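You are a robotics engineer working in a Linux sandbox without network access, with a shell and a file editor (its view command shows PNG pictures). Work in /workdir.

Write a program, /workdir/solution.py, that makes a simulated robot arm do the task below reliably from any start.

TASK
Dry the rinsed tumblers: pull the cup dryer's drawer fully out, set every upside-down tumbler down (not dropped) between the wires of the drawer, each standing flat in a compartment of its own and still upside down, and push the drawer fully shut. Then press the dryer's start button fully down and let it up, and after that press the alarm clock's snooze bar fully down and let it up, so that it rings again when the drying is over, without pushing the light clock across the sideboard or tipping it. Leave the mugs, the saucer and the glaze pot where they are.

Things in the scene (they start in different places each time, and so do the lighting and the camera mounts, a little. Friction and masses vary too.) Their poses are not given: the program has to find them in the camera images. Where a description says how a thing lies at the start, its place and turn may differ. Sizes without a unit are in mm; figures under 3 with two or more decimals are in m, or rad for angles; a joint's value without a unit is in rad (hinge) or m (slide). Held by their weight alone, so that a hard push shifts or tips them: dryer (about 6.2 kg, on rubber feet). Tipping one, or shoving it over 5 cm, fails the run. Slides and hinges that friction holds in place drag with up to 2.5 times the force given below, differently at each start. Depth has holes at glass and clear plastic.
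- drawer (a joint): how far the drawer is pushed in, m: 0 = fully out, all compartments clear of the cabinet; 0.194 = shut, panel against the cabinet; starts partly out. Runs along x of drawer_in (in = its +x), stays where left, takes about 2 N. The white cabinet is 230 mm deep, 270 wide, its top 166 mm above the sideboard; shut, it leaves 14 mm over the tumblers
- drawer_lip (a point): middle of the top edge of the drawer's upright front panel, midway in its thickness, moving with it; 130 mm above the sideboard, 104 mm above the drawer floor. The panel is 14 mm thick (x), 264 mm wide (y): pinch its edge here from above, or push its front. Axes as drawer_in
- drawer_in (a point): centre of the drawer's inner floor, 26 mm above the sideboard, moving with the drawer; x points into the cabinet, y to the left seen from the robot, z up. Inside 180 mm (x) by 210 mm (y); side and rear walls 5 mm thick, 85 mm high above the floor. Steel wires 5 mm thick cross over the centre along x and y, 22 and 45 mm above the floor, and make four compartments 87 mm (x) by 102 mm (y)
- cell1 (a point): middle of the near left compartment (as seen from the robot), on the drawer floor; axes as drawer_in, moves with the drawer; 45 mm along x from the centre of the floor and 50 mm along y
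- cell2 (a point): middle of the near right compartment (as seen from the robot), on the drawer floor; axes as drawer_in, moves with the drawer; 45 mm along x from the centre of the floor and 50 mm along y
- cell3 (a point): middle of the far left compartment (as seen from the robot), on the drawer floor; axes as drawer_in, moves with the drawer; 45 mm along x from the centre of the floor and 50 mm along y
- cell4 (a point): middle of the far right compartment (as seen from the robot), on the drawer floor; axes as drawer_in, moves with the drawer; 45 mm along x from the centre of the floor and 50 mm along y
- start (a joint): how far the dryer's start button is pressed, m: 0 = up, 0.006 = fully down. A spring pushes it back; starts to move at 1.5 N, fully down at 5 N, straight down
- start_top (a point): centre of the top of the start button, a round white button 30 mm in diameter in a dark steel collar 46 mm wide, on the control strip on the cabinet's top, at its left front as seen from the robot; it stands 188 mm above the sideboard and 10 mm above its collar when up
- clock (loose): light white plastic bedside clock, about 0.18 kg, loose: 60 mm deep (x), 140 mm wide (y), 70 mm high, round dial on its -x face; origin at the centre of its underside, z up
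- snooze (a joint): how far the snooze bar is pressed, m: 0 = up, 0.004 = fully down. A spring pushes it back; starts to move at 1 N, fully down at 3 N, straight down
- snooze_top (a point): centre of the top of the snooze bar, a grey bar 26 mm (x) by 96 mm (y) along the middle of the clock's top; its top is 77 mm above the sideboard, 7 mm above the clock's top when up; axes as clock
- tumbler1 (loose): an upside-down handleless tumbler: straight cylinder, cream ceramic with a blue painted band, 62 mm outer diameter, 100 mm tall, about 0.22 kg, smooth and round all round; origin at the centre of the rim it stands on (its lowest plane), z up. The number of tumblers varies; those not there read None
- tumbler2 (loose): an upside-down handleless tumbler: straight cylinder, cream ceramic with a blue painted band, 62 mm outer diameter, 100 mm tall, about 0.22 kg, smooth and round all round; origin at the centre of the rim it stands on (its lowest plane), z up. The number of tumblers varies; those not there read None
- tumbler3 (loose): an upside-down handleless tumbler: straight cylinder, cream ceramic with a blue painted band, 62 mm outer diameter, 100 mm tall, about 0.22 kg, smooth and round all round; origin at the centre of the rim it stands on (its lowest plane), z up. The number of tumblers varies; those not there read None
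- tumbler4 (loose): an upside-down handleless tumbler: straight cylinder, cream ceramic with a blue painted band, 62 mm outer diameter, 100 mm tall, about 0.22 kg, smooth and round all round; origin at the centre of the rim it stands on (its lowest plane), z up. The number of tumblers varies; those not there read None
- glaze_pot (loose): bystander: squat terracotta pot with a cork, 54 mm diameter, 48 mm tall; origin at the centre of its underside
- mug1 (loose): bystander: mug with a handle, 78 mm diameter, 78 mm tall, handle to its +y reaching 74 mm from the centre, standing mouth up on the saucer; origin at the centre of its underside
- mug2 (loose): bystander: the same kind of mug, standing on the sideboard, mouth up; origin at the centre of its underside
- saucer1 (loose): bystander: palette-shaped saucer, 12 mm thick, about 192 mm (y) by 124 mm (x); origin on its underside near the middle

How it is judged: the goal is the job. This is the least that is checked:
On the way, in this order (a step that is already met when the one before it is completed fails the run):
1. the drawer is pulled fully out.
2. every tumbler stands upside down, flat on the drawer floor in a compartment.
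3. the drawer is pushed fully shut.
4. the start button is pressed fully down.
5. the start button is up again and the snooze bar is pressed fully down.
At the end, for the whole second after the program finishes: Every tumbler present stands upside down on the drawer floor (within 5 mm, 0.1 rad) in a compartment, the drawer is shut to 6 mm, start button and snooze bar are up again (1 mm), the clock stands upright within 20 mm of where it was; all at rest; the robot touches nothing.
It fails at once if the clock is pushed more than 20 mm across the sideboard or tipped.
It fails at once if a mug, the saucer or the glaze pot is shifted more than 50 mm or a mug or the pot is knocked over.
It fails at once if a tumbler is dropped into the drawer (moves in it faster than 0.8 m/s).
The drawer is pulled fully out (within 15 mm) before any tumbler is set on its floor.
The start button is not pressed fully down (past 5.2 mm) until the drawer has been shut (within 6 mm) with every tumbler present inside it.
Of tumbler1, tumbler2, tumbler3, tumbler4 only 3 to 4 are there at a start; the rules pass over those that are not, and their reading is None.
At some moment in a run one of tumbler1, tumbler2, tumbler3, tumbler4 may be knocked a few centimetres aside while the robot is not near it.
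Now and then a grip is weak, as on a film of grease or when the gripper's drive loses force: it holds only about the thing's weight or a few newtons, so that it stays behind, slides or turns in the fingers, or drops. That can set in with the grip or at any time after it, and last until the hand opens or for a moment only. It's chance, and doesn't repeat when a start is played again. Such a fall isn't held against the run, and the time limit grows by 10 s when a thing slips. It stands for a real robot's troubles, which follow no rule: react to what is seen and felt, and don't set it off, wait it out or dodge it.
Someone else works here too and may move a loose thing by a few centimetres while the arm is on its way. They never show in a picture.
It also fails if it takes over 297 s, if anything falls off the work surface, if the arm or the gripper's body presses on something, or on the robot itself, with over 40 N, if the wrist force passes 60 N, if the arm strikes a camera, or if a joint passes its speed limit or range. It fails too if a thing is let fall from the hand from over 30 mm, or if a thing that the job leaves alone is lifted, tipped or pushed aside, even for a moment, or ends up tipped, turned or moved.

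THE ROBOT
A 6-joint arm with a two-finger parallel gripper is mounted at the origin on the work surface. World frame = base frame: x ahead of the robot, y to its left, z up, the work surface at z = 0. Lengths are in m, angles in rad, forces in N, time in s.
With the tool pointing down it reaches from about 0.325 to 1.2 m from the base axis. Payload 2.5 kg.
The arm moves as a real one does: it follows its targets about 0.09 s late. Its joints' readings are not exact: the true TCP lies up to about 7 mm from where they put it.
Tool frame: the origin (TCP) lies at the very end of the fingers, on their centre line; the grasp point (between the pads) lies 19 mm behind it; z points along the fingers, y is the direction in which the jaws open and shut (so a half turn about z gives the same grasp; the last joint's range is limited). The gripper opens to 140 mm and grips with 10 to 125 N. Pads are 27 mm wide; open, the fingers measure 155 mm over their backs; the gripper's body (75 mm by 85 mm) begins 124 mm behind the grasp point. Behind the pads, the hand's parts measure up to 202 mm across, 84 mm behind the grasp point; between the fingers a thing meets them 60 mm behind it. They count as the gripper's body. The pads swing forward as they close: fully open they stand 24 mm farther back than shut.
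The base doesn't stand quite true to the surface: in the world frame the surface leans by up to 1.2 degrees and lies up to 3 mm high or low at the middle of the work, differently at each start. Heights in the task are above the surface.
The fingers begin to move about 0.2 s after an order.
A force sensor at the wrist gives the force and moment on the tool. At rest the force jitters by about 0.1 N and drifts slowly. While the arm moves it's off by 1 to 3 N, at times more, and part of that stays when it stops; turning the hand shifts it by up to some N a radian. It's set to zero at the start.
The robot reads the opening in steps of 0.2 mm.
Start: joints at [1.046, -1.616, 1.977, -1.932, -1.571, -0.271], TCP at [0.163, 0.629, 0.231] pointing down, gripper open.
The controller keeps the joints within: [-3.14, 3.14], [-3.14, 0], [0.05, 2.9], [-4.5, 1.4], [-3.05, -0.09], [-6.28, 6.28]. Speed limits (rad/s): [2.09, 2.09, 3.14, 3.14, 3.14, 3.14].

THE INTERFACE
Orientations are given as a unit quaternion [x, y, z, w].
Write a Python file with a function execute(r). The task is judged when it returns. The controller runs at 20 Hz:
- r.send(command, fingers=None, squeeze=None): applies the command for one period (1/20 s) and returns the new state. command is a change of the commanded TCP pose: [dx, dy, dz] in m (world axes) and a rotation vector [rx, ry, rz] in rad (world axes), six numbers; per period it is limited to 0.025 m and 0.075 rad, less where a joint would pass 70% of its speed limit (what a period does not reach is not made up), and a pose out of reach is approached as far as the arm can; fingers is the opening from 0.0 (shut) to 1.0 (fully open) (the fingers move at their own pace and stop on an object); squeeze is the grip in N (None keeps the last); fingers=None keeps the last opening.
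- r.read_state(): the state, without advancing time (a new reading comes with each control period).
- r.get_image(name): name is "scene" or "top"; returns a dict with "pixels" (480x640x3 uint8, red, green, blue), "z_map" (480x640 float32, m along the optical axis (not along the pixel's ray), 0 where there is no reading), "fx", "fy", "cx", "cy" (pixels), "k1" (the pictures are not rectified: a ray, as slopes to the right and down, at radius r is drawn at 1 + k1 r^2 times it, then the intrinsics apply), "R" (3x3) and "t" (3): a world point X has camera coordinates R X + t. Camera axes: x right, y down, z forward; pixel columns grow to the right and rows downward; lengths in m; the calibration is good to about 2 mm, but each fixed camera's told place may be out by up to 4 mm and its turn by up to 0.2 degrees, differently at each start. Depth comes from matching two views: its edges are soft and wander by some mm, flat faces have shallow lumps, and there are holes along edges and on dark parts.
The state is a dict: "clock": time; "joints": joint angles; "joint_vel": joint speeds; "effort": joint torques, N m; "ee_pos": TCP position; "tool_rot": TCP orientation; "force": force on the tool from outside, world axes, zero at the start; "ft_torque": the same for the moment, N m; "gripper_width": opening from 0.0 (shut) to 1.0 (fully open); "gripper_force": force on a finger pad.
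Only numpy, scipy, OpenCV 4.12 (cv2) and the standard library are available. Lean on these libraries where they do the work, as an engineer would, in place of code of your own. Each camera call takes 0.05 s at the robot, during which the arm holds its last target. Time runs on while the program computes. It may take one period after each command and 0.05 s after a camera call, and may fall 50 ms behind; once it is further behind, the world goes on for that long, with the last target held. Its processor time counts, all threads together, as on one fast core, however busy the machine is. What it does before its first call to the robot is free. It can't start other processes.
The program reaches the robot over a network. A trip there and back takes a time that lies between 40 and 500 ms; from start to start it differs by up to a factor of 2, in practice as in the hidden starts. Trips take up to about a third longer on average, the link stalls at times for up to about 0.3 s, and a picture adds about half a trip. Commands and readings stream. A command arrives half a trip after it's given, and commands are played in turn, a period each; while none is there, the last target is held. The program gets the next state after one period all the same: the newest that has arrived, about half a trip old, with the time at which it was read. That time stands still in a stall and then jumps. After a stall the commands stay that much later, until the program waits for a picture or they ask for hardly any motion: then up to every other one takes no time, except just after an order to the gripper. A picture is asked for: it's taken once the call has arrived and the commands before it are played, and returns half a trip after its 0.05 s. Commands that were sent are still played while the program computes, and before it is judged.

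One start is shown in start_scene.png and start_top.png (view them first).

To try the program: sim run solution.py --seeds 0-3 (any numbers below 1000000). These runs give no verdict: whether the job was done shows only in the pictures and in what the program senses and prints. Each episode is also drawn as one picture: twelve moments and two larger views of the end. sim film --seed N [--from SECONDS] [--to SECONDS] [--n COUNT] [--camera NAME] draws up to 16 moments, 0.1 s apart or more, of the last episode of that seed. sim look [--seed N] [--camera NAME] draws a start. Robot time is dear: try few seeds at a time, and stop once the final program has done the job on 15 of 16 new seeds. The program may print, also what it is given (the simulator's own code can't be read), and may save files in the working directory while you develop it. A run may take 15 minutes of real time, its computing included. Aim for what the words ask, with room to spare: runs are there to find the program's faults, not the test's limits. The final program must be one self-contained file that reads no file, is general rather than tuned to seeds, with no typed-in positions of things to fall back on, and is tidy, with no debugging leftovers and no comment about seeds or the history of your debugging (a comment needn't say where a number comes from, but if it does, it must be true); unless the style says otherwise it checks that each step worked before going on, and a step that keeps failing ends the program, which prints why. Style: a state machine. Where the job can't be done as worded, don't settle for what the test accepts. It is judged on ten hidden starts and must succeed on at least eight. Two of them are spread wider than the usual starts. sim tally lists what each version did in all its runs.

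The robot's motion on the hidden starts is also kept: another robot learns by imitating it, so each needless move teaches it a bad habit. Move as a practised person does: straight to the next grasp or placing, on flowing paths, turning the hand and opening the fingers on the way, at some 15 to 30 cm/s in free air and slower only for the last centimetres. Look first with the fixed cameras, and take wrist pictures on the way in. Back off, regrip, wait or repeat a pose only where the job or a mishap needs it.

View /workdir/start_scene.png

View /workdir/start_top.png

```bash
cd /workdir; ls -la; sim --help; sim run --help; sim look --help; sim film --help; nproc; python3 -V
```

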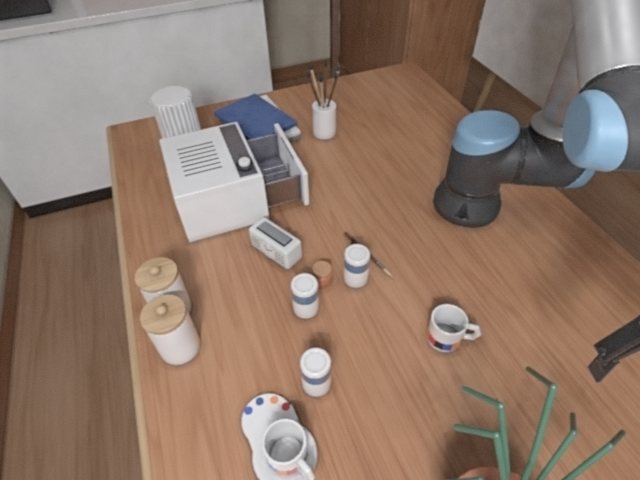

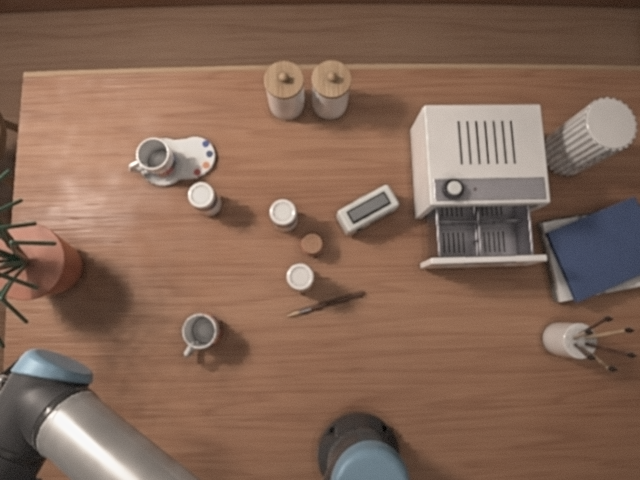

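```text
total 776
drwxr-xr-x  3 agent agent   4096 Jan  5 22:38 .
drwxr-xr-x 23 root  root    4096 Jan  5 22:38 ..
drwxr-xr-x  2 agent agent   4096 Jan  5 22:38 pics
-rw-r--r--  1 agent agent 383906 Jan  1  1970 start_scene.png
-rw-r--r--  1 agent agent 395493 Jan  1  1970 start_top.png
usage: sim [-h] {run,look,film,tally} ...

positional arguments:
  {run,look,film,tally}

options:
  -h, --help            show this help message and exit
usage: sim run [-h] [--seeds SEEDS] [--film] program

positional arguments:
  program

options:
  -h, --help     show this help message and exit
  --seeds SEEDS
  --film
usage: sim look [-h] [--seed SEED] [--camera CAMERA]

options:
  -h, --help       show this help message and exit
  --seed SEED
  --camera CAMERA
usage: sim film [-h] [--seed SEED] [--from START] [--to STOP] [--n N]
                [--camera CAMERA]

options:
  -h, --help       show this help message and exit
  --seed SEED
  --from START
  --to STOP
  --n N
  --camera CAMERA
4
Python 3.13.15
```

```bash
cd /workdir; mkdir -p data; cat > cap.py <<'E'
import numpy as np, pickle, os, time
def execute(r):
    s=r.read_state()
    d={'s':s}
    for n in ('top','scene'):
        d[n]=r.get_image(n); print(r.read_state()['clock'])
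    d['top2']=r.get_image('top')
    k=len(os.listdir('data'))
    h=int(abs(d['top']['t'][0])*1e7)%100000
    pickle.dump(d,open(f'data/c{h}.pkl','wb'))
    print(h)
E
time sim run cap.py --seeds 0-11; ls data pics; sim tally
```

```text
seed 0: ran (2.02 s)
  peaks (forces smoothed over 0.04 s; joint_speed as a share of its limit): {'wrist_N': 0.04, 'joint_speed': 0.0}
  printed:
    0.175
    0.4167
    80341
seed 1: ran (1.88 s)
  peaks (forces smoothed over 0.04 s; joint_speed as a share of its limit): {'wrist_N': 0.04, 'joint_speed': 0.0}
  printed:
    0.15
    0.35
    79816
seed 2: ran (1.9 s)
  peaks (forces smoothed over 0.04 s; joint_speed as a share of its limit): {'wrist_N': 0.04, 'joint_speed': 0.0}
  printed:
    0.15
    0.3333
    62489
seed 3: ran (2.01 s)
  peaks (forces smoothed over 0.04 s; joint_speed as a share of its limit): {'wrist_N': 0.02, 'joint_speed': 0.0}
  printed:
    0.175
    0.4167
    24496
seed 4: ran (1.87 s)
  peaks (forces smoothed over 0.04 s; joint_speed as a share of its limit): {'wrist_N': 0.04, 'joint_speed': 0.0}
  printed:
    0.1333
    0.325
    91010
seed 5: ran (2.09 s)
  peaks (forces smoothed over 0.04 s; joint_speed as a share of its limit): {'wrist_N': 0.02, 'joint_speed': 0.0}
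  printed:
    0.1167
    0.5083
    42789
seed 6: ran (1.95 s)
  peaks (forces smoothed over 0.04 s; joint_speed as a share of its limit): {'wrist_N': 0.03, 'joint_speed': 0.0}
  printed:
    0.15
    0.3917
    76171
seed 7: ran (1.9 s)
  peaks (forces smoothed over 0.04 s; joint_speed as a share of its limit): {'wrist_N': 0.04, 'joint_speed': 0.0}
  printed:
    0.15
    0.35
    67818
seed 8: ran (2.15 s)
  peaks (forces smoothed over 0.04 s; joint_speed as a share of its limit): {'wrist_N': 0.04, 'joint_speed': 0.0}
  printed:
    0.2167
    0.5083
    48135
seed 9: ran (2.02 s)
  peaks (forces smoothed over 0.04 s; joint_speed as a share of its limit): {'wrist_N': 0.03, 'joint_speed': 0.0}
  printed:
    0.1833
    0.4083
    48240
seed 10: ran (1.9 s)
  peaks (forces smoothed over 0.04 s; joint_speed as a share of its limit): {'wrist_N': 0.03, 'joint_speed': 0.0}
  printed:
    0.15
    0.35
    85677
seed 11: ran (1.96 s)
  peaks (forces smoothed over 0.04 s; joint_speed as a share of its limit): {'wrist_N': 0.04, 'joint_speed': 0.0}
  printed:
    0.15
    0.3833
    18064
12 run
data:
c18064.pkl
c24496.pkl
c42789.pkl
c48135.pkl
c48240.pkl
c62489.pkl
c67818.pkl
c76171.pkl
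c79816.pkl
c80341.pkl
c85677.pkl
c91010.pkl

pics:
version 1, cap.py: 12 runs, on seeds 0-11; peak wrist force 0 N, highest fall 0 mm, largest shift of a thing to be left alone 0 mm
The program as it stands hasn't run.

real	0m11.868s
user	0m0.023s
sys	0m0.000s
```

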